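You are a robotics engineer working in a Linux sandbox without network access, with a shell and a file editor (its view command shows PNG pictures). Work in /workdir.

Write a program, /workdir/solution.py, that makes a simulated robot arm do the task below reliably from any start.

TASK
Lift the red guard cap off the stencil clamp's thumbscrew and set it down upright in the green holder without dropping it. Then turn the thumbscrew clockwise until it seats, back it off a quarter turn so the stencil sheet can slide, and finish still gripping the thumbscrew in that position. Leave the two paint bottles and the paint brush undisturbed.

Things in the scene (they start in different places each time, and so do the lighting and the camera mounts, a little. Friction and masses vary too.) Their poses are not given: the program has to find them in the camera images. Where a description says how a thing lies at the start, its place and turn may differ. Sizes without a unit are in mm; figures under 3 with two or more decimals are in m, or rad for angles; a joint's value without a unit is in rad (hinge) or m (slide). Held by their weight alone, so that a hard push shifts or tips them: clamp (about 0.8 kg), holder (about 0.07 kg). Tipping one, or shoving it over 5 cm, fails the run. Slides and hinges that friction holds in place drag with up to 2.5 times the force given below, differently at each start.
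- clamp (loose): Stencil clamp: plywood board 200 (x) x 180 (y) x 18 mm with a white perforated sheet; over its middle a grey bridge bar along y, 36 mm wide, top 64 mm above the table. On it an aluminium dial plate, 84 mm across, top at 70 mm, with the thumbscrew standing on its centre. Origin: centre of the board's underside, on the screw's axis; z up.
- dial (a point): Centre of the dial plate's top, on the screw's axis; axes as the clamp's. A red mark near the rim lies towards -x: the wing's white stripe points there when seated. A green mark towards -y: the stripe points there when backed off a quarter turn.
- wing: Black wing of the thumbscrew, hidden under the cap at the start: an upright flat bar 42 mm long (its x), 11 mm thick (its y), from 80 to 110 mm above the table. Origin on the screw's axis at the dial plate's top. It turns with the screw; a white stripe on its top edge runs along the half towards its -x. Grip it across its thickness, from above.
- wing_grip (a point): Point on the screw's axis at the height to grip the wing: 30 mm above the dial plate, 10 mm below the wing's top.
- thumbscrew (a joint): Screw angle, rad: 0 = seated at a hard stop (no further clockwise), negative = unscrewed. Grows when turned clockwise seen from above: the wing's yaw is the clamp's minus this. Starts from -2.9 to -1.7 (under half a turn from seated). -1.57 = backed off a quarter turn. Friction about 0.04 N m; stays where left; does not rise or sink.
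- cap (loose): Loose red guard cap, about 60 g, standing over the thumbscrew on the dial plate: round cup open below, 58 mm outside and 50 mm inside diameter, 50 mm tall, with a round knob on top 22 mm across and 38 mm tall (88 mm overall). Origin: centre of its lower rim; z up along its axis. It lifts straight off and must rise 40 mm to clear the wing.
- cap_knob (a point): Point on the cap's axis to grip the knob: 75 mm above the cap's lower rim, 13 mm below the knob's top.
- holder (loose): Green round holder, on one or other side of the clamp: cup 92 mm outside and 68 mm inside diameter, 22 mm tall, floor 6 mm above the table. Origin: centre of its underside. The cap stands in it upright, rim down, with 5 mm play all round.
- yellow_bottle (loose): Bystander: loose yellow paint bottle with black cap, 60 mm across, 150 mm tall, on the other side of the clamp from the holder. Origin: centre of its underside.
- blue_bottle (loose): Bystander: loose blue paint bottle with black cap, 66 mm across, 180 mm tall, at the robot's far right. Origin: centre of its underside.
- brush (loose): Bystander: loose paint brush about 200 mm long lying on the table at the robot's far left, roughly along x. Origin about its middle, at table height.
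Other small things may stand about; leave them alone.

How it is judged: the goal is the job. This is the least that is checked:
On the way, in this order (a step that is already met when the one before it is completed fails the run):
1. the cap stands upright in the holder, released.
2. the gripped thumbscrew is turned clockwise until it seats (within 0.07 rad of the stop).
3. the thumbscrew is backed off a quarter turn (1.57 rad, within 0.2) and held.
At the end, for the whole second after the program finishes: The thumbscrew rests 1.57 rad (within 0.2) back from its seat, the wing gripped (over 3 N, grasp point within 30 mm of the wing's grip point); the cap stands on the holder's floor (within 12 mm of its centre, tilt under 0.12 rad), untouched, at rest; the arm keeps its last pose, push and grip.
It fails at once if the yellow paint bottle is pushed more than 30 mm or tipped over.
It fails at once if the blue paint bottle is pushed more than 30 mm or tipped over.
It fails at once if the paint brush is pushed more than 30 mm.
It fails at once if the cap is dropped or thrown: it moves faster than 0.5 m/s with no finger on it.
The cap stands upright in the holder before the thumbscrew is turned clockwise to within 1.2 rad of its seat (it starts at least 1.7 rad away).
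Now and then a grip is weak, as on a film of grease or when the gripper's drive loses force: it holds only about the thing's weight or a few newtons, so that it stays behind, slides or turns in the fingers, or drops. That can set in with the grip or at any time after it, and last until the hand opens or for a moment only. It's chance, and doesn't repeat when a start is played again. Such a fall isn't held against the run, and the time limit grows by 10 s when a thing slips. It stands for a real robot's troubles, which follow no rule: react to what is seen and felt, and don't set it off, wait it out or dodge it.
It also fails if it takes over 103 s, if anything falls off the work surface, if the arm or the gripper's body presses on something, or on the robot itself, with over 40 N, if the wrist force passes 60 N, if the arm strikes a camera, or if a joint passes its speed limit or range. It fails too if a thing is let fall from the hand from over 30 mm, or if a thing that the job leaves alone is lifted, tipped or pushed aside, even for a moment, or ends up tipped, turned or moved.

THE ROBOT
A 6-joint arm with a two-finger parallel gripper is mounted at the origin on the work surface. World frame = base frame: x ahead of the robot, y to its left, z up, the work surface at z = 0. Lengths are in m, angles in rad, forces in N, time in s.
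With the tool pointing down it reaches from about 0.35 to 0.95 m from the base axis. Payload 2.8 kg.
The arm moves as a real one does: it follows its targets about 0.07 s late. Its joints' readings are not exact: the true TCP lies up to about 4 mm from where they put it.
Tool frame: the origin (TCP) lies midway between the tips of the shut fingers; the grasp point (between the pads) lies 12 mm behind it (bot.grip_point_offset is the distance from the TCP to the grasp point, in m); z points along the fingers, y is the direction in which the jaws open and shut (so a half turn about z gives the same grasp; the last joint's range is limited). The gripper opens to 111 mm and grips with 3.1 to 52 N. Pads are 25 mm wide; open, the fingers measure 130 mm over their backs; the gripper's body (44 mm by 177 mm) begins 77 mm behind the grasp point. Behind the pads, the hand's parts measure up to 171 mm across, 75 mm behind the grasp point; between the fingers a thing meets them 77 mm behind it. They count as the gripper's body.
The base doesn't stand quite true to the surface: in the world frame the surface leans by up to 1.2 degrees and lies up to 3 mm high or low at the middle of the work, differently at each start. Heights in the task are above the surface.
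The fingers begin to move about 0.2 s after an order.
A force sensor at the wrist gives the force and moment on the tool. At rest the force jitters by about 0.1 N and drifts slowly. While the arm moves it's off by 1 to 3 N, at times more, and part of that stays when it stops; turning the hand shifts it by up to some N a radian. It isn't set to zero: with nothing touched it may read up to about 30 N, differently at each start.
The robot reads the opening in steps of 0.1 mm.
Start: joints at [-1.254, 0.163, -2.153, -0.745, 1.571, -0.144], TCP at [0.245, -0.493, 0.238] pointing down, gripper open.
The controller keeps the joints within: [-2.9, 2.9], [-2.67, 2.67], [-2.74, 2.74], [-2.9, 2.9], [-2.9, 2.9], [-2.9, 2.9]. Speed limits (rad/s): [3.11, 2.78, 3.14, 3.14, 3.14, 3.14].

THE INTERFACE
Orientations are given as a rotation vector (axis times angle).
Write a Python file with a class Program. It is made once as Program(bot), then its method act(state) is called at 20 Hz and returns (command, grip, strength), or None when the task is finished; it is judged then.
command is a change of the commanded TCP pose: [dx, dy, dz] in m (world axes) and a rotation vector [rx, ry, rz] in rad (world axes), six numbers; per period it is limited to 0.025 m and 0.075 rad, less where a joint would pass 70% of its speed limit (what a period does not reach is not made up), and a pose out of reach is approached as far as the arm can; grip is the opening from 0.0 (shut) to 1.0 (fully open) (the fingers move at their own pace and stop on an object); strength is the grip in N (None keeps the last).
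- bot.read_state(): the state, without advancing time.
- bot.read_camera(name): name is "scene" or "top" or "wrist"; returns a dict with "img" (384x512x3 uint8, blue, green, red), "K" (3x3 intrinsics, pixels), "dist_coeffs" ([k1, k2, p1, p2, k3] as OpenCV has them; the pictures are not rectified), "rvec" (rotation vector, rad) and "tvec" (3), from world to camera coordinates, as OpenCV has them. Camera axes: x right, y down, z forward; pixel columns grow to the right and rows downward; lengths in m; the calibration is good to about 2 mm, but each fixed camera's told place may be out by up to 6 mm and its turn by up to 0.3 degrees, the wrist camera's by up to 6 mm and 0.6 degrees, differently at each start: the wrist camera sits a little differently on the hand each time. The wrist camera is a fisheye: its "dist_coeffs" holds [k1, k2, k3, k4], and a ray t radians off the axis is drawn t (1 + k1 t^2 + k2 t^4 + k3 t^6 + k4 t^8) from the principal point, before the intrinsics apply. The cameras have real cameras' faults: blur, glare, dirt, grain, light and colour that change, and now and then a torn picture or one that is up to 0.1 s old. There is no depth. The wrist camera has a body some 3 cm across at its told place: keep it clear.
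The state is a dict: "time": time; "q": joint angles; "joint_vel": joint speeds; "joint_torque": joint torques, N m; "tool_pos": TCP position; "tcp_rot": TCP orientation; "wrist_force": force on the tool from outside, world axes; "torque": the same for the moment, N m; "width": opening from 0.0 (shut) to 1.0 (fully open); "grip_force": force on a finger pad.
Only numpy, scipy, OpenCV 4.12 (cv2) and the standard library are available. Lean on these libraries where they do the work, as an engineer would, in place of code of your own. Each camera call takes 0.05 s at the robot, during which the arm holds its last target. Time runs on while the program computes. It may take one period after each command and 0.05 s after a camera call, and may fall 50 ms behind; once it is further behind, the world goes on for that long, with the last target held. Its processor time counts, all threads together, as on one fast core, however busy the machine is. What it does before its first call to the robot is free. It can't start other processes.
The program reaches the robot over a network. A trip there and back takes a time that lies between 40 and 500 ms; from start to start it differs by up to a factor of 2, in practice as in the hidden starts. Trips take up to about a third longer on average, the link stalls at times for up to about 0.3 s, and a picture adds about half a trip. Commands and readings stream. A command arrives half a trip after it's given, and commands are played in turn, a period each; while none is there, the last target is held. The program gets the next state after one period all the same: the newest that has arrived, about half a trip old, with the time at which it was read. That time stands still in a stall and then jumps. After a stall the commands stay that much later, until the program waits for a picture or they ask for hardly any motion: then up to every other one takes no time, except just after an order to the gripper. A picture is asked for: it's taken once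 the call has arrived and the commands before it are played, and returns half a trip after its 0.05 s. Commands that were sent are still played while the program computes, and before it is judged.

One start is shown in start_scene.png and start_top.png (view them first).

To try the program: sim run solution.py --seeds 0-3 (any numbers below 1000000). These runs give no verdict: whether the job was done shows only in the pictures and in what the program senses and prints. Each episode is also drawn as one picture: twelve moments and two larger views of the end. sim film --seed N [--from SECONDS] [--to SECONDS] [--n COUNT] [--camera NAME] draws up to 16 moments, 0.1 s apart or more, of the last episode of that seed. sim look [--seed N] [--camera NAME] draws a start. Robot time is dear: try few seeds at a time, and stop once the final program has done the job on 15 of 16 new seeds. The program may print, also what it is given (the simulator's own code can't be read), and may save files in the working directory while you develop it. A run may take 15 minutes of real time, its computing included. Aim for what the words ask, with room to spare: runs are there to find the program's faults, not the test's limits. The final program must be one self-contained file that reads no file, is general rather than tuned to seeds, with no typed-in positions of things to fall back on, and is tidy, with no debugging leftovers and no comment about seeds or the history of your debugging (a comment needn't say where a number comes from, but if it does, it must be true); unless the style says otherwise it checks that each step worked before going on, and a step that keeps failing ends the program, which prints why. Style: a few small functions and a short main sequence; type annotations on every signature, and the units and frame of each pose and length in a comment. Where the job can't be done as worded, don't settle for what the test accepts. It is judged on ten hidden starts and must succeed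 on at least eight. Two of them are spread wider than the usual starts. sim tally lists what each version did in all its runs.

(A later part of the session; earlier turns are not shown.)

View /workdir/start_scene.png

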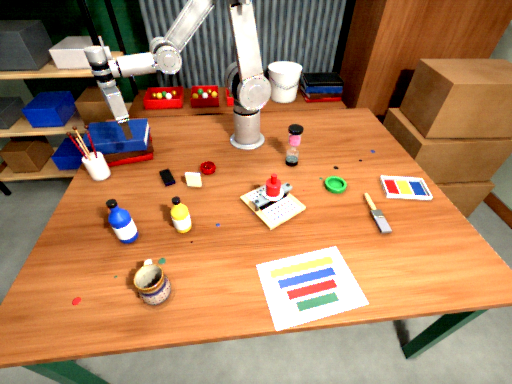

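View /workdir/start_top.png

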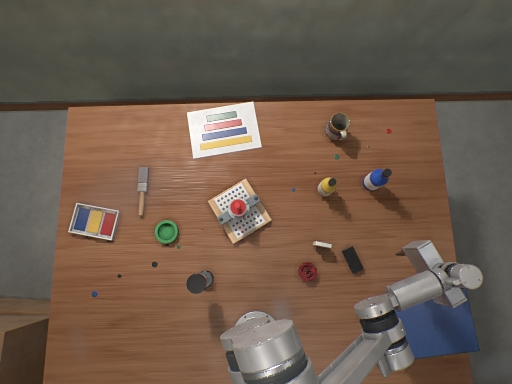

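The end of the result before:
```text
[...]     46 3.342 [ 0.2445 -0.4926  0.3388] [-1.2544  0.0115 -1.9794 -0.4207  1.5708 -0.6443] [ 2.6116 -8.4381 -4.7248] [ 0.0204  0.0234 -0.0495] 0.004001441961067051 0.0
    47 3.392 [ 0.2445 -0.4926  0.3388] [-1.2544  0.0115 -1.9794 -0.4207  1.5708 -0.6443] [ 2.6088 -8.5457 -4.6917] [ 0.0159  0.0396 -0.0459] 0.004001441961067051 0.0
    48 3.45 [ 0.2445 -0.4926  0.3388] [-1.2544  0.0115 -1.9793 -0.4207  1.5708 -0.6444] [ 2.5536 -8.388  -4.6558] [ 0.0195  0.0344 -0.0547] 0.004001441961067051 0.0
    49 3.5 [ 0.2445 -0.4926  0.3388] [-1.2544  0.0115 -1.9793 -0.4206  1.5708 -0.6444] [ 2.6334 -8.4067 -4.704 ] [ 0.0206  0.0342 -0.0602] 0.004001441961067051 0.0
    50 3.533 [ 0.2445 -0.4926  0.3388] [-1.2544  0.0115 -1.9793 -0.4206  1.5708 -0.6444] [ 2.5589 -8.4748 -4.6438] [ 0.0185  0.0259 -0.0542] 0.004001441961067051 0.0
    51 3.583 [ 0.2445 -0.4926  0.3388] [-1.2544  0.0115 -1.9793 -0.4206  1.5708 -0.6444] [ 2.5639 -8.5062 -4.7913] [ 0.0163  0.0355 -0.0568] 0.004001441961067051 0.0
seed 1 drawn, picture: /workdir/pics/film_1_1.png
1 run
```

```bash
cd /workdir; cat > t1.py <<'E'
import cv2,numpy as np,pickle
ims=[cv2.imread(f'pics/look_{i}.png') for i in range(1,7)]+[cv2.imread('pics/look_8.png'),cv2.imread('start_scene.png')]
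def chroma(img):
    b,g,r=cv2.split(cv2.GaussianBlur(img,(0,0),0.7).astype(np.float32)+8)
    return (r-g)/(r+g)-np.abs(g-b)/(g+b), (g-np.maximum(r,b))/(g+np.maximum(r,b)), (b-np.maximum(r,g))/(b+np.maximum(r,g))
rows=[]
for im in ims:
    r,g,b=chroma(im)
    o=np.clip(np.dstack([b,g,r])*600,0,255).astype(np.uint8)
    rows.append(np.vstack([im[90:320,60:444],o[90:320,60:444]]))
cv2.imwrite('m.png',np.vstack([np.hstack(rows[:4]),np.hstack(rows[4:])]))
E
python3 t1.py
```

View /workdir/m.png

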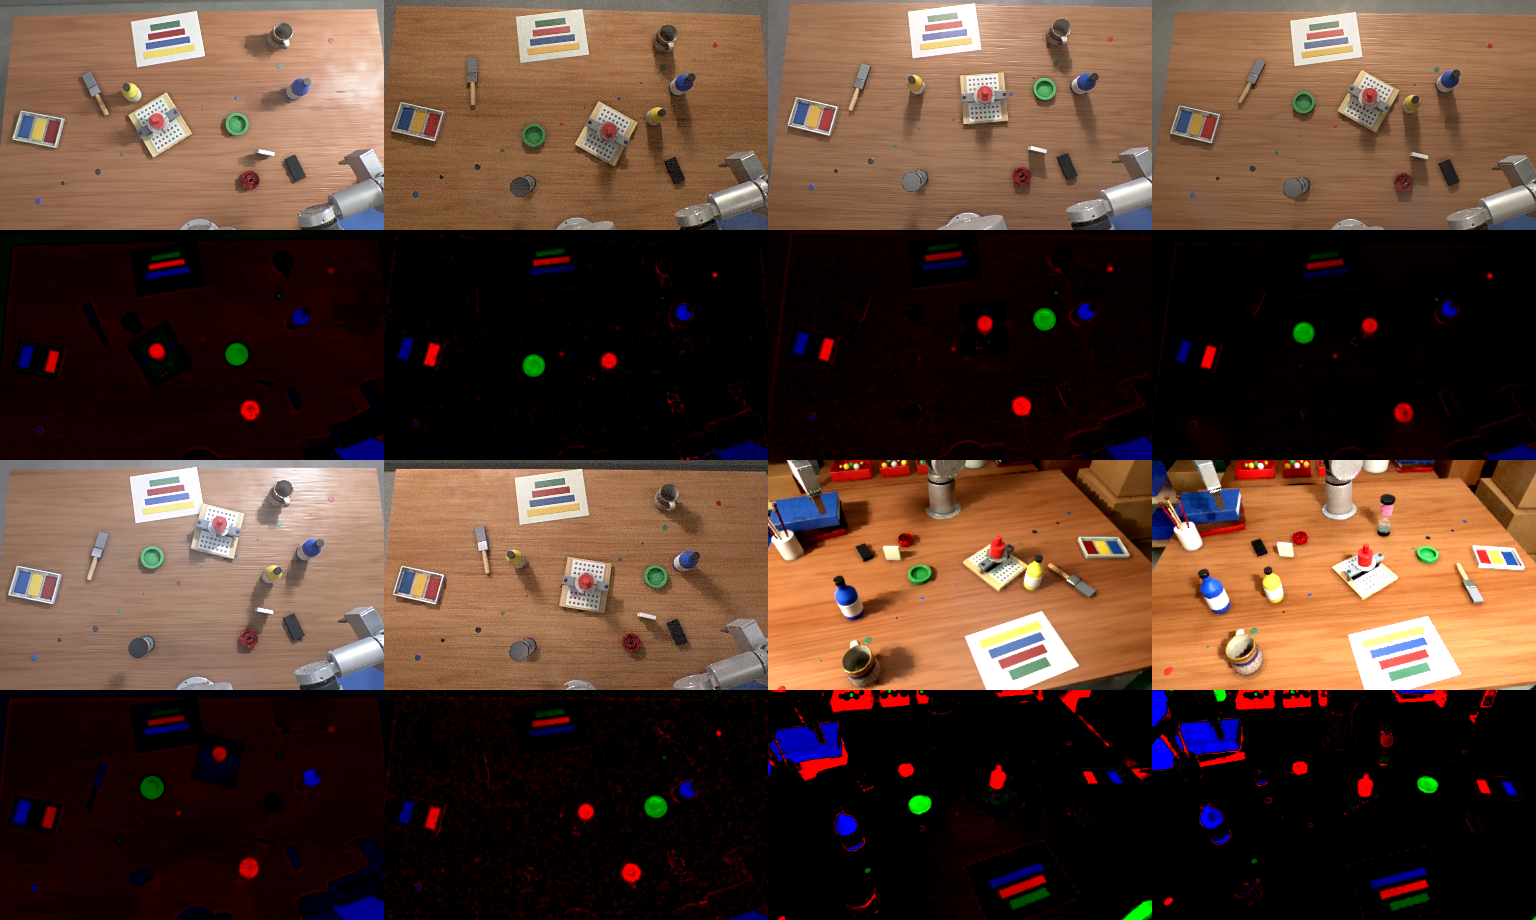

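```bash
cd /workdir; cat > probe1.py <<'E'
import numpy as np, cv2, pickle, time
from scipy.spatial.transform import Rotation as R
np.set_printoptions(precision=4, suppress=True)
def chroma(img):
    b,g,r=cv2.split(cv2.GaussianBlur(img,(0,0),0.7).astype(np.float32)+8)
    return dict(red=(r-g)/(r+g)-np.abs(g-b)/(g+b), green=(g-np.maximum(r,b))/(g+np.maximum(r,b)), blue=(b-np.maximum(r,g))/(b+np.maximum(r,g)))
def rays(c,px):
    Rc=R.from_rotvec(np.ravel(c['rvec'])).as_matrix(); px=np.asarray(px,float).reshape(-1,1,2)
    f=cv2.fisheye.undistortPoints if len(c['dist_coeffs'])==4 else cv2.undistortPoints
    u=f(px,c['K'],c['dist_coeffs']).reshape(-1,2); d=np.c_[u,np.ones(len(u))]@Rc
    return -Rc.T@np.ravel(c['tvec']), d/np.linalg.norm(d,axis=1)[:,None]
def blobs(c,col,th):
    n,l,s,cen=cv2.connectedComponentsWithStats((chroma(c['img'])[col]>th).astype(np.uint8))
    return [(cen[i],s[i,4]) for i in range(1,n) if s[i,4]>40]
def stereo(a,b,col,th):
    out=[]
    for p,ap in blobs(a,col,th):
        for q,aq in blobs(b,col,th):
            o1,d1=rays(a,p);o2,d2=rays(b,q)
            t=np.linalg.lstsq(np.c_[d1[0],-d2[0]],o2-o1,rcond=None)[0]
            x,y=o1+t[0]*d1[0],o2+t[1]*d2[0]
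            if np.linalg.norm(x-y)<0.025: out.append(((x+y)/2,np.linalg.norm(x-y),ap,aq))
    return out
def down(yaw): return R.from_euler('z',yaw)*R.from_euler('x',np.pi)
class Program:
    def __init__(s, bot):
        s.bot=bot; s.st=bot.read_state(); s.p=np.array(s.st['tool_pos']); s.r=R.from_rotvec(s.st['tcp_rot']); s.yaw=s.st['q'][0]-s.st['q'][5]
        s.g=1.;s.f=20;s.gen=s.main(); s.log=[]; s.pics=[]; s.tag=''
    def act(s,st):
        s.st=st; s.log.append((s.tag,st,s.p.copy(),s.yaw)); c=next(s.gen,None)
        if c is None: pickle.dump((s.log,s.pics),open(f'd/r{int(time.time())}.pkl','wb'))
        return c
    def step(s,p,yaw):
        r=down(yaw); c=np.r_[p-s.p,(r*s.r.inv()).as_rotvec()]; s.p,s.r,s.yaw=p,r,yaw
        return c,s.g,s.f
    def wait(s,t):
        for i in range(int(t*20)): yield np.zeros(6),s.g,s.f
    def move(s,p,yaw,v=0.25,w=0.9):
        p=np.array(p,float);p0,y0=s.p,s.yaw
        n=int(max(np.linalg.norm(p-p0)/v,abs(yaw-y0)/w,0.3)*20)+1
        for i in range(1,n+1):
            u=(1-np.cos(np.pi*i/n))/2
            yield s.step(p0+u*(p-p0),y0+u*(yaw-y0))
        yield from s.wait(0.7)
        print(s.tag,round(s.st['time'],2),'err',s.st['tool_pos']-p,(R.from_rotvec(s.st['tcp_rot'])*s.r.inv()).as_rotvec(),s.st['q'],s.st['wrist_force'])
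    def pic(s,n='wrist'):
        c=s.bot.read_camera(n); s.pics.append((s.tag,n,c,s.bot.read_state())); return c
    def main(s):
        a,b=s.pic('top'),s.pic('scene')
        res={}
        for col,th in (('red',.2),('green',.1),('blue',.2)):
            res[col]=stereo(a,b,col,th)
            for x in res[col]: print(col,x)
        cap=min(res['red'],key=lambda x:abs(x[0][2]-.11)+x[1])[0]
        hol=max(res['green'],key=lambda x:x[2])[0]
        yield from s.move(s.p+[0,0,.06],s.yaw)
        s.tag='cap'
        for yaw in (-np.pi/2,0,np.pi/2):
            yield from s.move([*cap[:2],.26],yaw); s.pic()
            yield from s.move([*cap[:2],.20],yaw); s.pic()
        s.g=0; yield from s.wait(1.8); s.pic(); s.g=.5; yield from s.wait(1.2); s.pic(); s.g=1
        s.tag='hol'
        yield from s.move([*hol[:2],.20],np.pi/2); s.pic()
        yield from s.move([*hol[:2],.20],-np.pi/2); s.pic()
E
sim run probe1.py --seeds 2-3; ls d
```

```text
seed 2: ran (28.39 s)
  peaks (forces smoothed over 0.04 s; joint_speed as a share of its limit): {'wrist_N': 2.05, 'joint_speed': 0.45}
  printed:
    red (array([0.4443, 0.5841, 0.025 ]), np.float64(0.0020524965317679257), np.int32(230), np.int32(126))
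    red (array([ 0.3892, -0.0881,  0.4242]), np.float64(0.008254037664880611), np.int32(186), np.int32(93))
    red (array([ 0.4236, -0.1111,  0.1002]), np.float64(0.007131143033074768), np.int32(186), np.int32(264))
    green (array([0.4089, 0.1779, 0.018 ]), np.float64(0.0019502422521875918), np.int32(403), np.int32(298))
    blue (array([ 0.6117, -0.3991,  0.0989]), np.float64(0.0029669562243869424), np.int32(146), np.int32(321))
     1.91 err [-0.0002  0.0005 -0.0002] [-0.0003 -0.0001  0.    ] [-1.2544  0.0607 -2.0605 -0.5508  1.5708 -0.1444] [ -0.6588  -4.147  -15.1994]
    cap 4.32 err [ 0.0001 -0.0004  0.0013] [-0.0013 -0.0007 -0.0002] [-0.4384 -0.1568 -2.3897 -0.6634  1.5699  1.1326] [ -0.6716  -4.4268 -14.9475]
    cap 5.88 err [ 0.0005 -0.0008  0.0015] [-0.0027 -0.0017 -0.0003] [-0.4384  0.0043 -2.4951 -0.9312  1.5691  1.1326] [ -0.6935  -4.8704 -15.1788]
    cap 8.84 err [-0.0002 -0.0001  0.0004] [-0.0011 -0.0017  0.0004] [-0.4384 -0.156  -2.3931 -0.6682  1.5705 -0.4388] [ -0.5045  -2.9904 -15.274 ]
    cap 10.4 err [ 0.0014 -0.0007  0.001 ] [-0.0001 -0.0012  0.0007] [-0.4384  0.0075 -2.4927 -0.9305  1.5712 -0.4392] [ -0.8923  -2.6798 -15.2824]
    cap 13.39 err [0.     0.0003 0.0005] [ 0.0015 -0.0013  0.0012] [-0.4385 -0.156  -2.3914 -0.6652  1.5727 -2.0106] [ -2.1681  -2.4524 -15.5451]
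    cap 15.04 err [ 0.001  -0.0009  0.0008] [ 0.0024  0.0006 -0.0003] [-0.4401  0.0068 -2.4918 -0.9262  1.5727 -2.0106] [ -2.5974  -2.4713 -15.2333]
    hol 21.54 err [-0.0006 -0.0001  0.001 ] [ 0.0023 -0.0012  0.0008] [ 0.2309  0.0212 -2.479  -0.9311  1.5727 -1.3407] [ -2.2975  -2.3837 -15.4688]
    hol 26.24 err [ 0.0008 -0.0006  0.0011] [-0.0007 -0.0022 -0.0009] [ 0.2309  0.024  -2.476  -0.9311  1.5696  1.8026] [ -0.4299  -4.573  -15.2573]
seed 3: ran (27.16 s, 0.05 s of it while the program computed)
  peaks (forces smoothed over 0.04 s; joint_speed as a share of its limit): {'wrist_N': 2.12, 'joint_speed': 0.45}
  printed:
    red (array([ 0.5415, -0.0544,  0.0981]), np.float64(0.003787716058576953), np.int32(174), np.int32(324))
    red (array([0.4015, 0.422 , 0.3484]), np.float64(0.0032024196713103885), np.int32(213), np.int32(50))
    red (array([0.4405, 0.5826, 0.0094]), np.float64(0.0010974902975412007), np.int32(213), np.int32(127))
    red (array([ 0.2345, -0.2068,  0.0014]), np.float64(0.004609470158524941), np.int32(279), np.int32(172))
    green (array([ 0.5836, -0.2996,  0.0084]), np.float64(0.006090702675515623), np.int32(403), np.int32(470))
    blue (array([ 0.5946, -0.4375,  0.0974]), np.float64(0.0002626367690701894), np.int32(162), np.int32(319))
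    blue (array([0.4619, 0.6915, 0.0066]), np.float64(0.00014307595135601788), np.int32(145), np.int32(110))
    blue (array([ 0.0201, -0.7816,  0.0276]), np.float64(0.007656678024207979), np.int32(635), np.int32(90))
     1.74 err [ 0.0003 -0.0008  0.0013] [-0.0029 -0.001   0.    ] [-1.2544  0.0612 -2.057  -0.5505  1.5708 -0.1444] [ 4.969  -0.5009  0.3597]
    cap 4.59 err [-0.0003 -0.0002  0.0009] [-0.001   0.0001  0.    ] [-0.2461  0.1077 -2.1357 -0.6727  1.5698  1.3247] [ 5.1023 -0.6879  0.5001]
    cap 6.02 err [ 0.0011 -0.0007  0.0014] [-0.0022 -0.0016  0.    ] [-0.2461  0.2324 -2.2155 -0.8791  1.569   1.3247] [ 5.2081 -0.3789 -0.0538]
    cap 8.93 err [-0.0001 -0.0001  0.0006] [-0.0009 -0.0019  0.0004] [-0.2461  0.1084 -2.1376 -0.6773  1.5703 -0.2465] [ 3.8784  0.1356 -0.0162]
    cap 10.33 err [ 0.0008 -0.0002  0.0014] [-0.0005 -0.0023  0.0007] [-0.2461  0.2315 -2.217  -0.88    1.5709 -0.2468] [ 3.7798 -0.2735  0.0685]
    cap 13.21 err [-0.0001 -0.0003  0.0007] [ 0.0014 -0.0009  0.    ] [-0.2474  0.1082 -2.1362 -0.6741  1.5724 -1.8183] [ 3.1013 -1.0108  0.0312]
    cap 14.67 err [ 0.0007 -0.0005  0.0013] [ 0.0014 -0.0009  0.    ] [-0.2474  0.2314 -2.2157 -0.8769  1.5724 -1.8183] [ 2.9931 -1.1254 -0.0514]
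    hol 20.73 err [-0.0005 -0.0016  0.0017] [ 0.0005 -0.0021 -0.0021] [-0.5983  0.4396 -1.888  -0.7583  1.5724 -2.167 ] [ 3.162  -1.0586  0.1656]
    hol 25.33 err [ 0.0002 -0.      0.0005] [-0.0005  0.0013  0.0006] [-0.5946  0.4418 -1.8871 -0.7573  1.5696  0.9756] [ 5.231  -0.1801  0.2905]
seed 2 drawn, picture: /workdir/pics/film_3_2.png
seed 3 drawn, picture: /workdir/pics/film_3_3.png
2 run
p0.pkl
r1799220166.pkl
r1799220167.pkl
```

```bash
cd /workdir; cat > show.py <<'E'
import sys,pickle,cv2,numpy as np
log,pics=pickle.load(open(sys.argv[1],'rb'))
ims=[p[2]['img'].copy() for p in pics if p[1]=='wrist']
for im,p in zip(ims,[p for p in pics if p[1]=='wrist']): cv2.putText(im,f"{p[0]} {p[3]['time']:.1f}",(5,375),0,.5,(0,255,255))
while len(ims)%4: ims.append(ims[0]*0)
cv2.imwrite('m.png',np.vstack([np.hstack(ims[i:i+4]) for i in range(0,len(ims),4)]))
E
python3 show.py d/r1799220167.pkl; cp m.png m2.png; python3 show.py d/r1799220166.pkl
```

View /workdir/m.png

View /workdir/m2.png

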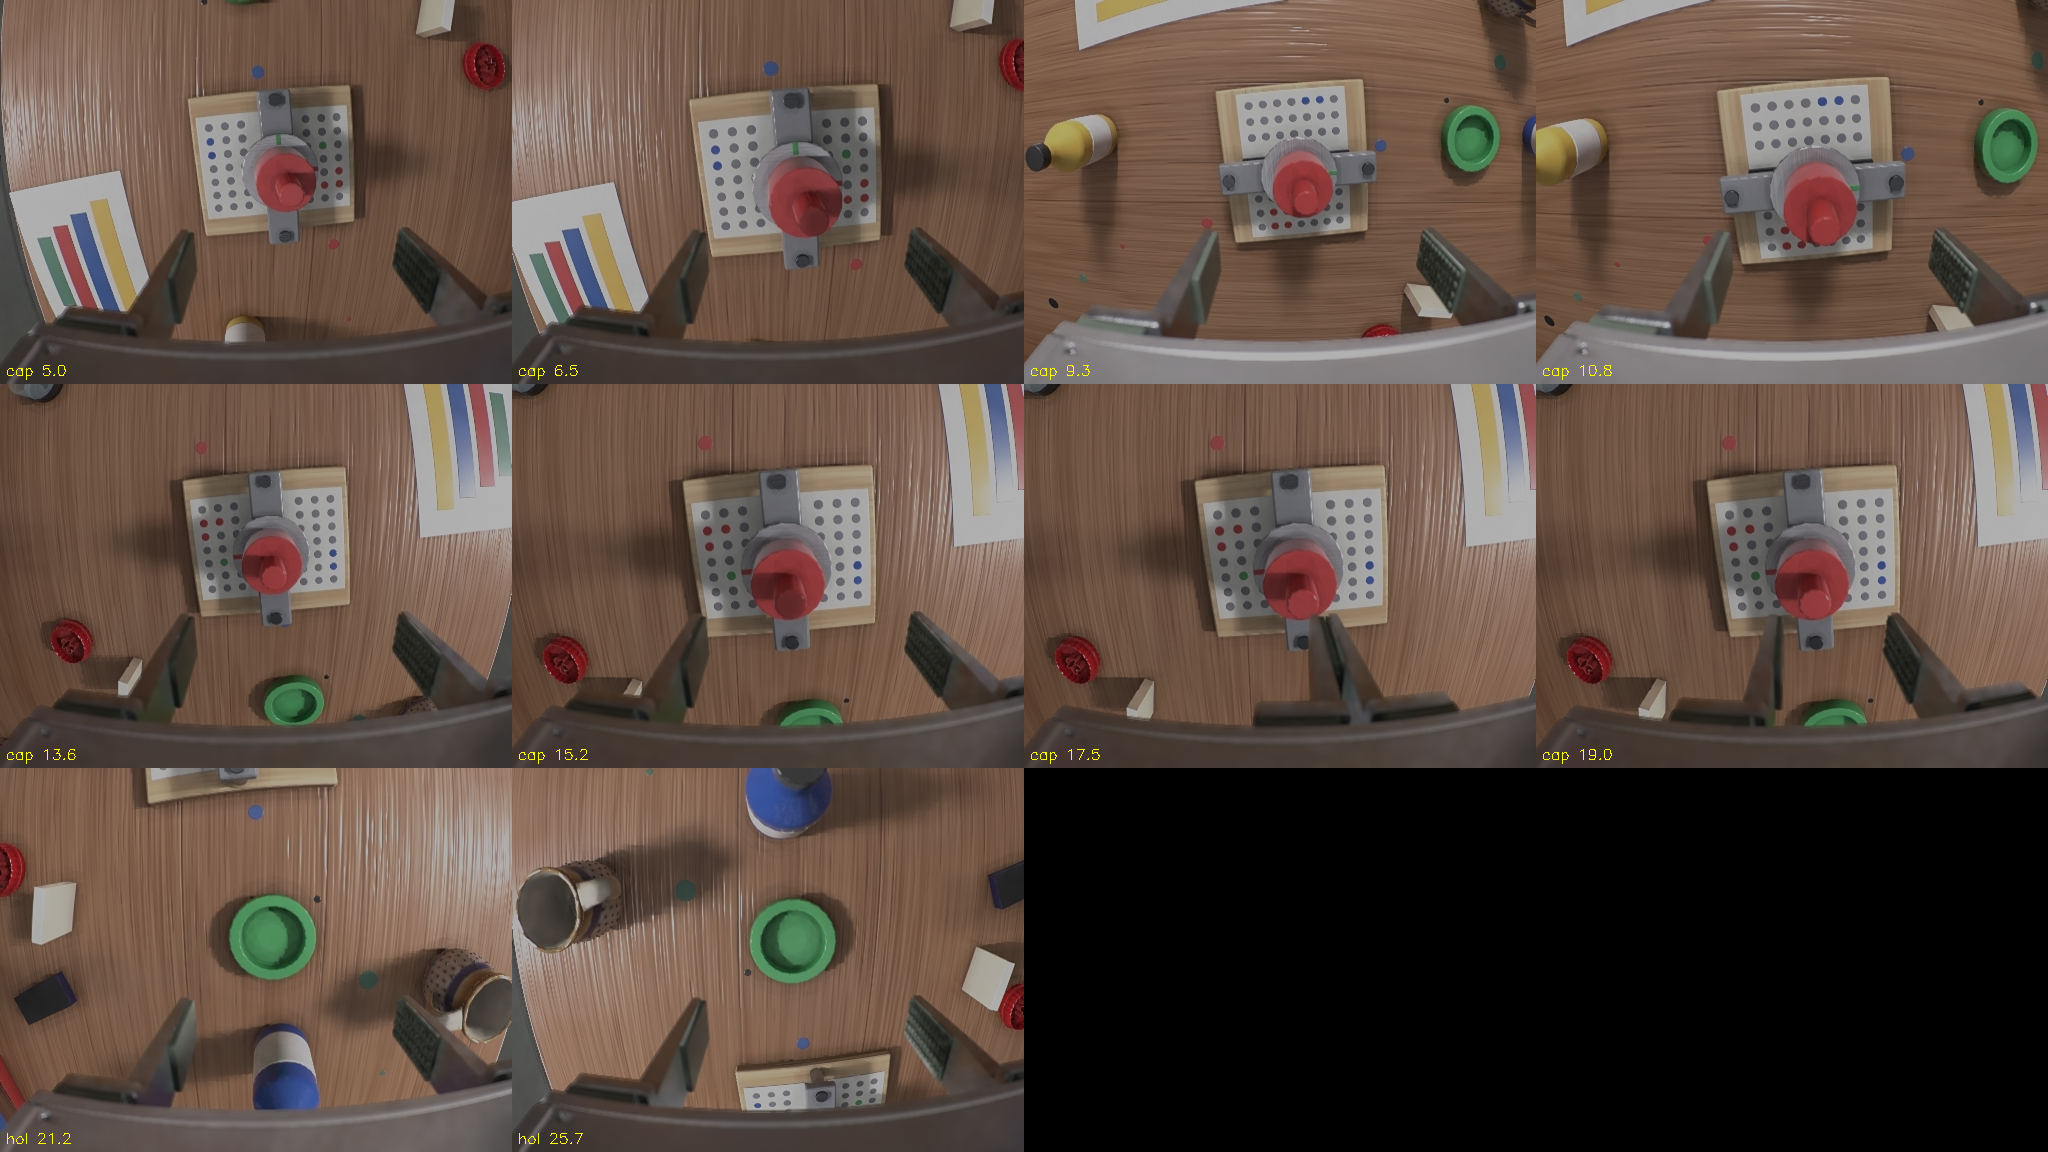

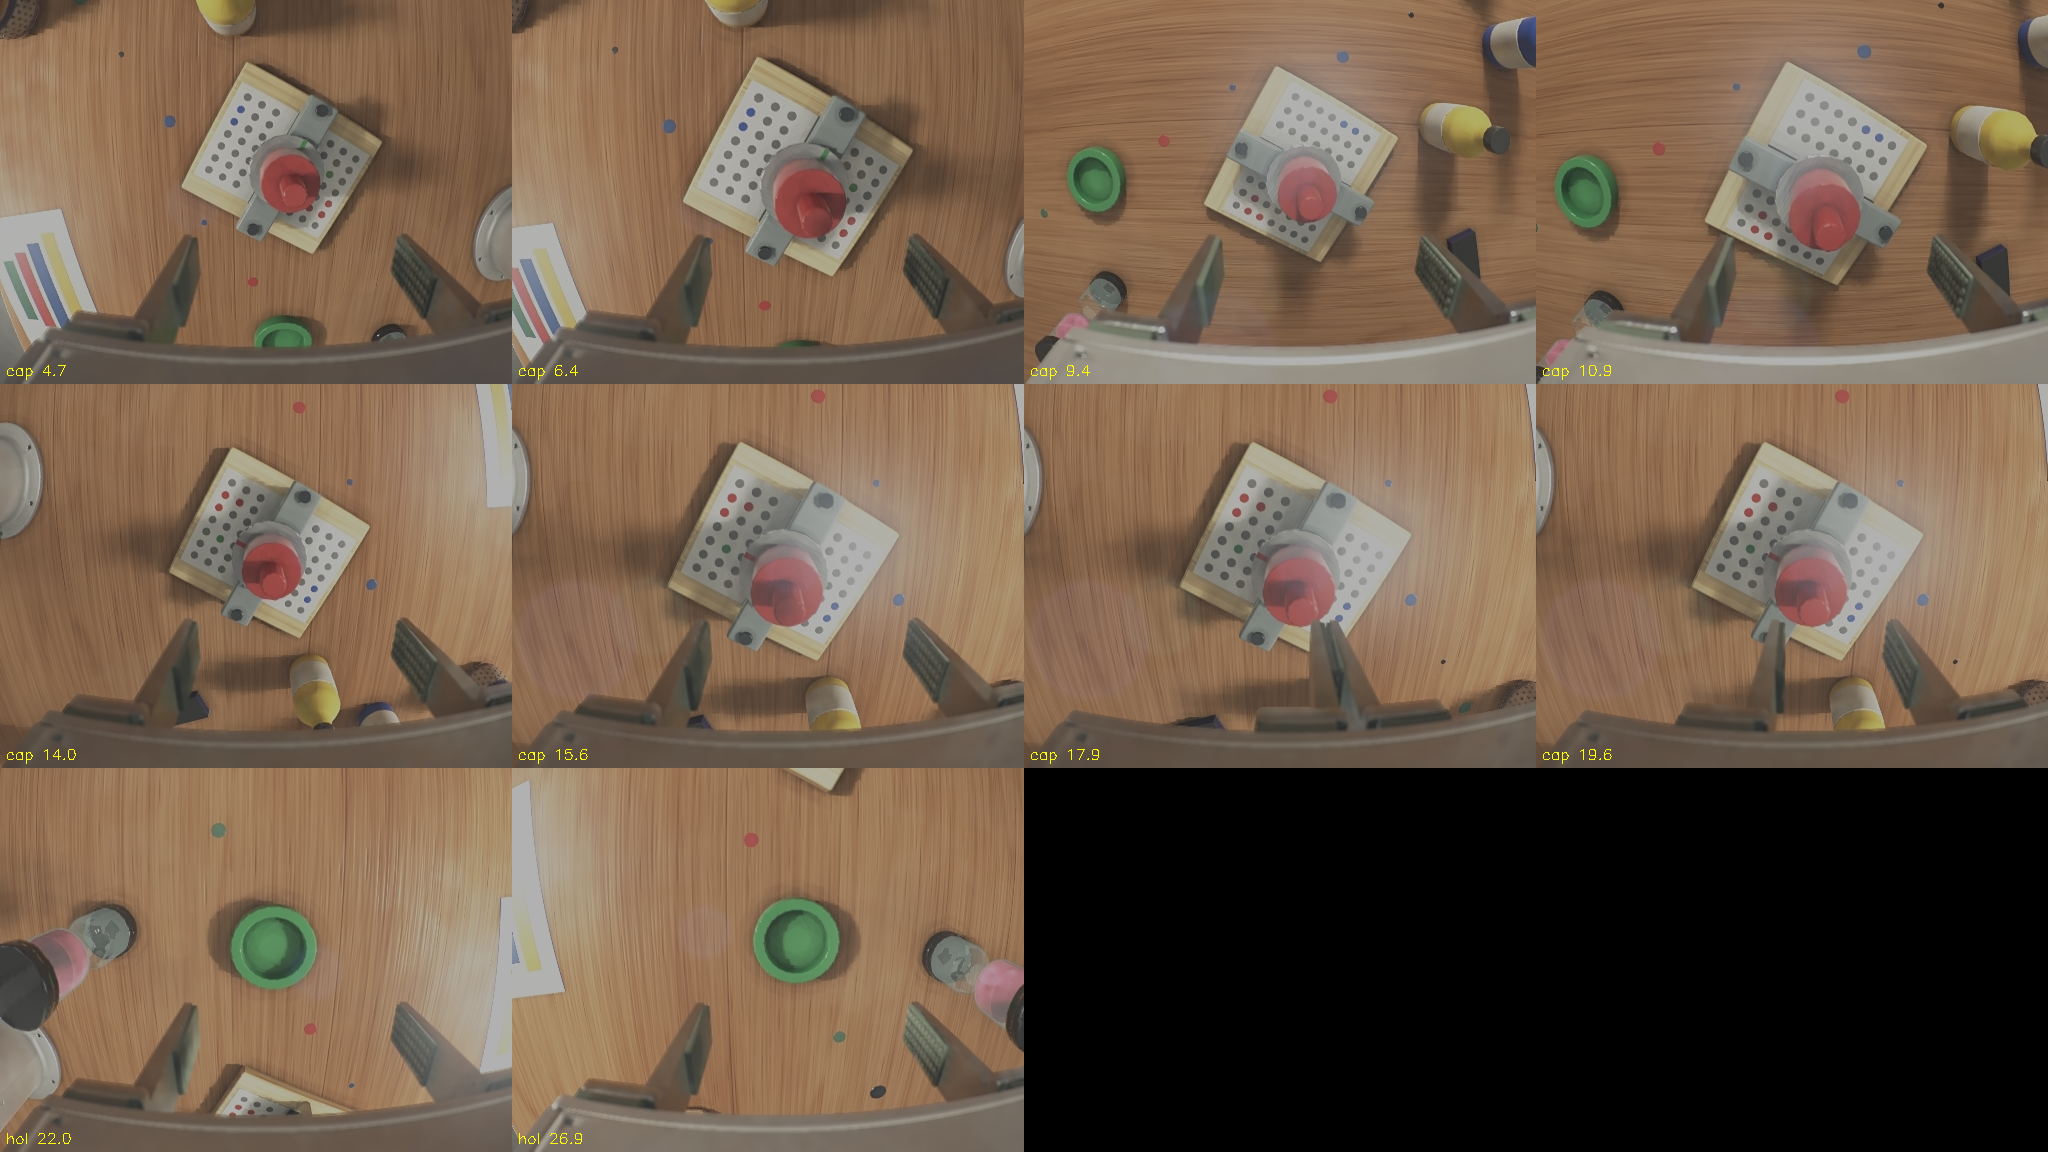

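```bash
cd /workdir; cat > probe2.py <<'E'
exec(open('/workdir/probe1.py').read())
Base=Program
def centre(c,col,th,near,z):
    m=(chroma(c['img'])[col]>th).astype(np.uint8); best=None
    for k in cv2.findContours(m,cv2.RETR_EXTERNAL,cv2.CHAIN_APPROX_NONE)[0]:
        if len(k)<100: continue
        o,d=rays(c,k); P=(o+d*((z-o[2])/d[:,2])[:,None])[:,:2]
        from scipy.optimize import least_squares
        f=least_squares(lambda x:np.linalg.norm(P-x[:2],axis=1)-x[2],[*P.mean(0),.03],loss='cauchy',f_scale=.0005).x
        if best is None or np.linalg.norm(f[:2]-near[:2])<np.linalg.norm(best[:2]-near[:2]): best=f
    print(col,best); return best[:2]
class Program(Base):
    def above(s,xy,yaw,z=.23):
        yield from s.move(np.r_[xy[:2]-down(yaw).apply([.0823,-.0221,0])[:2],z],yaw,.3,.9)
        return s.pic()
    def fine(s,p,yaw):
        yield from s.move(p,yaw,.1); e=np.array(p)-s.st['tool_pos']
        yield from s.move(s.p+e,yaw); print('fine',s.st['tool_pos']-p)
    def main(s):
        a,b=s.pic('top'),s.pic('scene')
        cap=min(stereo(a,b,'red',.2),key=lambda x:abs(x[0][2]-.10)+x[1])[0]
        hol=max(stereo(a,b,'green',.1),key=lambda x:x[2])[0]
        yield from s.move(s.p+[0,0,.03],s.yaw)
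        s.tag='hol'; Y=np.pi/2
        h1=centre((yield from s.above(hol,Y)),'green',.05,hol,.022)
        h2=centre((yield from s.above(hol,-Y)),'green',.05,hol,.022)
        s.tag='cap'
        c2=centre((yield from s.above(cap,-Y)),'red',.15,cap,.12)
        c1=centre((yield from s.above(cap,Y)),'red',.15,cap,.12)
        print('bias',(h1-h2)/2,(c1-c2)/2); hol=(h1+h2)/2; cap=(c1+c2)/2
        s.g=.45; s.tag='pick'
        yield from s.move([*cap,.19],Y); yield from s.fine([*cap,.1335],Y); s.pic()
        s.g=0;s.f=12; s.tag='close'; yield from s.wait(1.3); s.pic(); s.tag='lift'
        yield from s.move([*cap,.2],Y,.1); s.pic(); s.tag='carry'
        yield from s.move([*hol,.2],Y,.2)
        yield from s.fine([*hol,.1],Y); s.pic(); s.tag='place'
        f0=s.st['wrist_force'][2]
        while s.st['wrist_force'][2]-f0<4 and s.p[2]>.055: yield s.step(s.p-[0,0,.0005],Y)
        yield from s.wait(1); s.pic(); s.g=.45; s.tag='open'; yield from s.wait(1)
        yield from s.move([*hol,.2],Y,.2); s.pic()
        s.tag='wing'
        yield from s.above(cap,Y); yield from s.above(cap,Y,.15); yield from s.above(cap,-Y,.15)
E
rm -f d/*.log; sim run probe2.py --seeds 4; sim run probe2.py --seeds 6; ls d
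```

```text
seed 4: ran (46.68 s, 0.07 s of it while the program computed)
  peaks (forces smoothed over 0.04 s; joint_speed as a share of its limit): {'wrist_N': 25.34, 'joint_speed': 0.49}
  printed:
     1.71 err [ 0.0001 -0.0004  0.0014] [-0.0031 -0.001  -0.    ] [-1.2544  0.1064 -2.1094 -0.6482  1.5708 -0.1444] [-12.3569  -1.2219  -4.0136]
    hol 5.39 err [ 0.0001 -0.0005  0.0008] [ 0.0018 -0.0008 -0.0002] [ 0.0642  0.2333 -2.0905 -0.754   1.5725 -1.5065] [-8.0405  1.0041 -3.8995]
    green [0.5449 0.1962 0.0451]
    hol 10.0 err [-0.     -0.0002  0.0003] [-0.0013  0.0008  0.0003] [ 0.3609  0.2646 -2.047  -0.7396  1.5699  1.9313] [-12.674   -0.2575  -3.7695]
    green [0.5452 0.1953 0.0453]
    cap 11.97 err [0.0002 0.0004 0.0005] [-0.0018  0.0011  0.0015] [-0.1136  0.1482 -2.2021 -0.7786  1.5689  1.4557] [-12.3335   0.2239  -3.783 ]
    red [ 0.5564 -0.0684  0.028 ]
    cap 16.55 err [ 0.0001 -0.0005  0.0008] [ 0.0011 -0.0007 -0.0001] [-0.3825  0.2758 -2.0305 -0.7358  1.5721 -1.9532] [-8.1239  0.5002 -3.7488]
    red [ 0.5566 -0.0666  0.028 ]
    bias [-0.0002  0.0004] [0.0001 0.0009]
    pick 18.0 err [ 0.0003 -0.0015  0.0003] [ 0.0017  0.0007 -0.0015] [-0.2655  0.2872 -2.1813 -0.8965  1.5723 -1.8348] [-7.6576  1.05   -3.9768]
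    pick 19.27 err [-0.0005 -0.0002 -0.0012] [0.0023 0.0029 0.0001] [-0.2636  0.4303 -2.2294 -1.0856  1.5723 -1.8345] [-7.8417  0.7549 -3.9695]
    pick 20.36 err [-0.0008  0.0002  0.0001] [0.0017 0.0007 0.0007] [-0.2623  0.4245 -2.2294 -1.082   1.5723 -1.8338] [-7.8023  0.7957 -3.4976]
    fine [-0.0003  0.0005  0.0013]
    lift 23.73 err [0.0005 0.0005 0.0021] [ 0.0015 -0.0026  0.0008] [-0.2622  0.2607 -2.1715 -0.8636  1.5729 -1.8338] [-7.8438  0.4801 -4.1948]
    carry 26.18 err [-0.     -0.0002  0.0006] [ 0.0014 -0.0004  0.0005] [ 0.2068  0.2981 -2.1203 -0.8483  1.5721 -1.3645] [-7.6454  0.9212 -4.1889]
    carry 27.97 err [-0.0003 -0.0003 -0.0009] [0.0009 0.0023 0.0004] [ 0.2068  0.5446 -2.1896 -1.1613  1.5721 -1.3644] [-7.856   0.7729 -4.1942]
    carry 29.02 err [ 0.0001 -0.0004  0.0009] [ 0.0018 -0.0021 -0.0003] [ 0.2068  0.54   -2.1898 -1.1614  1.5721 -1.3638] [-7.7154  0.4419 -4.2813]
    fine [ 0.0004 -0.0001  0.0017]
    open 36.71 err [-0.0005 -0.0003  0.0003] [0.0012 0.0006 0.0004] [ 0.2068  0.2979 -2.1212 -0.848   1.5721 -1.3644] [-7.903   0.7527 -4.1482]
    wing 38.97 err [-0.0005 -0.0012  0.0012] [ 0.0011 -0.0007 -0.0015] [-0.3888  0.2744 -2.031  -0.7349  1.5721 -1.9581] [-8.0733  0.9038 -4.3119]
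    wing 40.33 err [ 0.0009 -0.001   0.0021] [ 0.0005 -0.0023 -0.0004] [-0.3877  0.4402 -2.1062 -0.9775  1.5721 -1.9581] [-7.6711  0.3309 -3.8611]
    wing 44.91 err [ 0.0001 -0.0002  0.0006] [-0.0011  0.0002  0.0003] [-0.1207  0.3433 -2.2932 -1.0656  1.5696  1.4497] [-12.7721   0.147   -3.7173]
seed 4 drawn, picture: /workdir/pics/film_4_4.png
1 run
seed 6: ran (48.06 s, 0.05 s of it while the program computed)
  peaks (forces smoothed over 0.04 s; joint_speed as a share of its limit): {'wrist_N': 23.49, 'joint_speed': 0.49}
  printed:
     1.81 err [ 0.0002 -0.0005  0.0028] [-0.0053 -0.0017  0.    ] [-1.2544  0.1041 -2.1093 -0.6481  1.5708 -0.1444] [-5.7521 13.9157  1.2088]
    hol 5.48 err [-0.0002 -0.0004  0.0002] [ 0.0023  0.001  -0.0003] [-0.7712  0.3706 -1.8887 -0.6862  1.5717 -2.3417] [-9.4465  9.2801  1.8327]
    green [ 0.4913 -0.3066  0.0462]
    hol 10.23 err [ 0.0005 -0.0004  0.0007] [-0.001  -0.0001  0.0004] [-0.597   0.1176 -2.2402 -0.7878  1.57    0.9734] [-4.545  13.6366  1.8907]
    green [ 0.4879 -0.3045  0.0463]
    cap 12.38 err [0.0002 0.0011 0.0025] [-0.0018 -0.0053  0.0034] [-0.0518 -0.0731 -2.4349 -0.7965  1.5693  1.5156] [-4.7007 13.0083  2.062 ]
    red [ 0.4567 -0.029   0.0287]
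    cap 17.02 err [-0.0002 -0.0005  0.0003] [ 0.0009  0.001  -0.0001] [-0.3842  0.0613 -2.3048 -0.7941  1.5713 -1.9548] [-9.5154  9.2009  1.5492]
    red [ 0.4607 -0.0295  0.0287]
    bias [ 0.0017 -0.001 ] [ 0.002  -0.0003]
    pick 18.64 err [ 0.0007 -0.0025  0.0005] [ 0.0016  0.0006 -0.0034] [-0.2423  0.0885 -2.4533 -0.97    1.5722 -1.8097] [-9.4796  9.235   1.6679]
    pick 19.88 err [-0.0003 -0.0003 -0.0005] [0.002  0.0021 0.0002] [-0.2382  0.2879 -2.5176 -1.2321  1.5723 -1.8092] [-9.1264  9.4261  1.773 ]
    pick 20.99 err [-0.     -0.0004  0.0009] [ 0.001  -0.0019 -0.0004] [-0.2375  0.2838 -2.5176 -1.2321  1.5723 -1.8079] [-9.536   9.7784  1.7769]
    fine [ 0.0003 -0.0001  0.0014]
    lift 24.75 err [0.0004 0.0004 0.0016] [ 0.0017 -0.0022  0.0003] [-0.2368  0.0538 -2.4417 -0.9265  1.573  -1.8079] [-9.1445  9.4685  0.9102]
    carry 27.37 err [-0.0003 -0.0008 -0.0001] [ 0.002   0.001  -0.0008] [-0.6973  0.2964 -2.1237 -0.8472  1.5717 -2.2673] [-9.4817  9.2482  1.213 ]
    carry 29.11 err [-0.0004 -0.0008 -0.0004] [ 0.0024  0.0015 -0.0008] [-0.6973  0.5415 -2.1935 -1.1615  1.5717 -2.2673] [-9.2419  9.3882  1.0216]
    carry 30.16 err [ 0.0003 -0.0007  0.0011] [ 0.0003 -0.0011  0.0007] [-0.6949  0.5379 -2.1939 -1.1617  1.5717 -2.2664] [-9.3905  9.5835  1.3873]
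    fine [0.0007 0.0001 0.0015]
    open 38.09 err [-0.0003  0.001  -0.0002] [0.0027 0.0013 0.    ] [-0.6949  0.2946 -2.126  -0.8471  1.572  -2.2657] [-9.084   9.4951  1.7592]
    wing 39.95 err [ 0.0007 -0.0004  0.0021] [ 0.     -0.0031  0.0009] [-0.3898  0.0528 -2.3103 -0.7952  1.572  -1.9615] [-8.9656  9.4569  1.3645]
    wing 41.5 err [-0.0009  0.0002 -0.0002] [0.0025 0.003  0.0006] [-0.3898  0.278  -2.4098 -1.1132  1.572  -1.9612] [-9.5367  9.3734  1.2731]
    wing 46.17 err [ 0.0005 -0.0006  0.0008] [-0.0009 -0.0005 -0.0008] [-0.0609  0.1901 -2.5556 -1.1754  1.5699  1.5107] [-4.625  13.7335  1.6342]
seed 6 drawn, picture: /workdir/pics/film_5_6.png
1 run
p0.pkl
r1799220166.pkl
r1799220167.pkl
r1799220288.pkl
r1799220316.pkl
```

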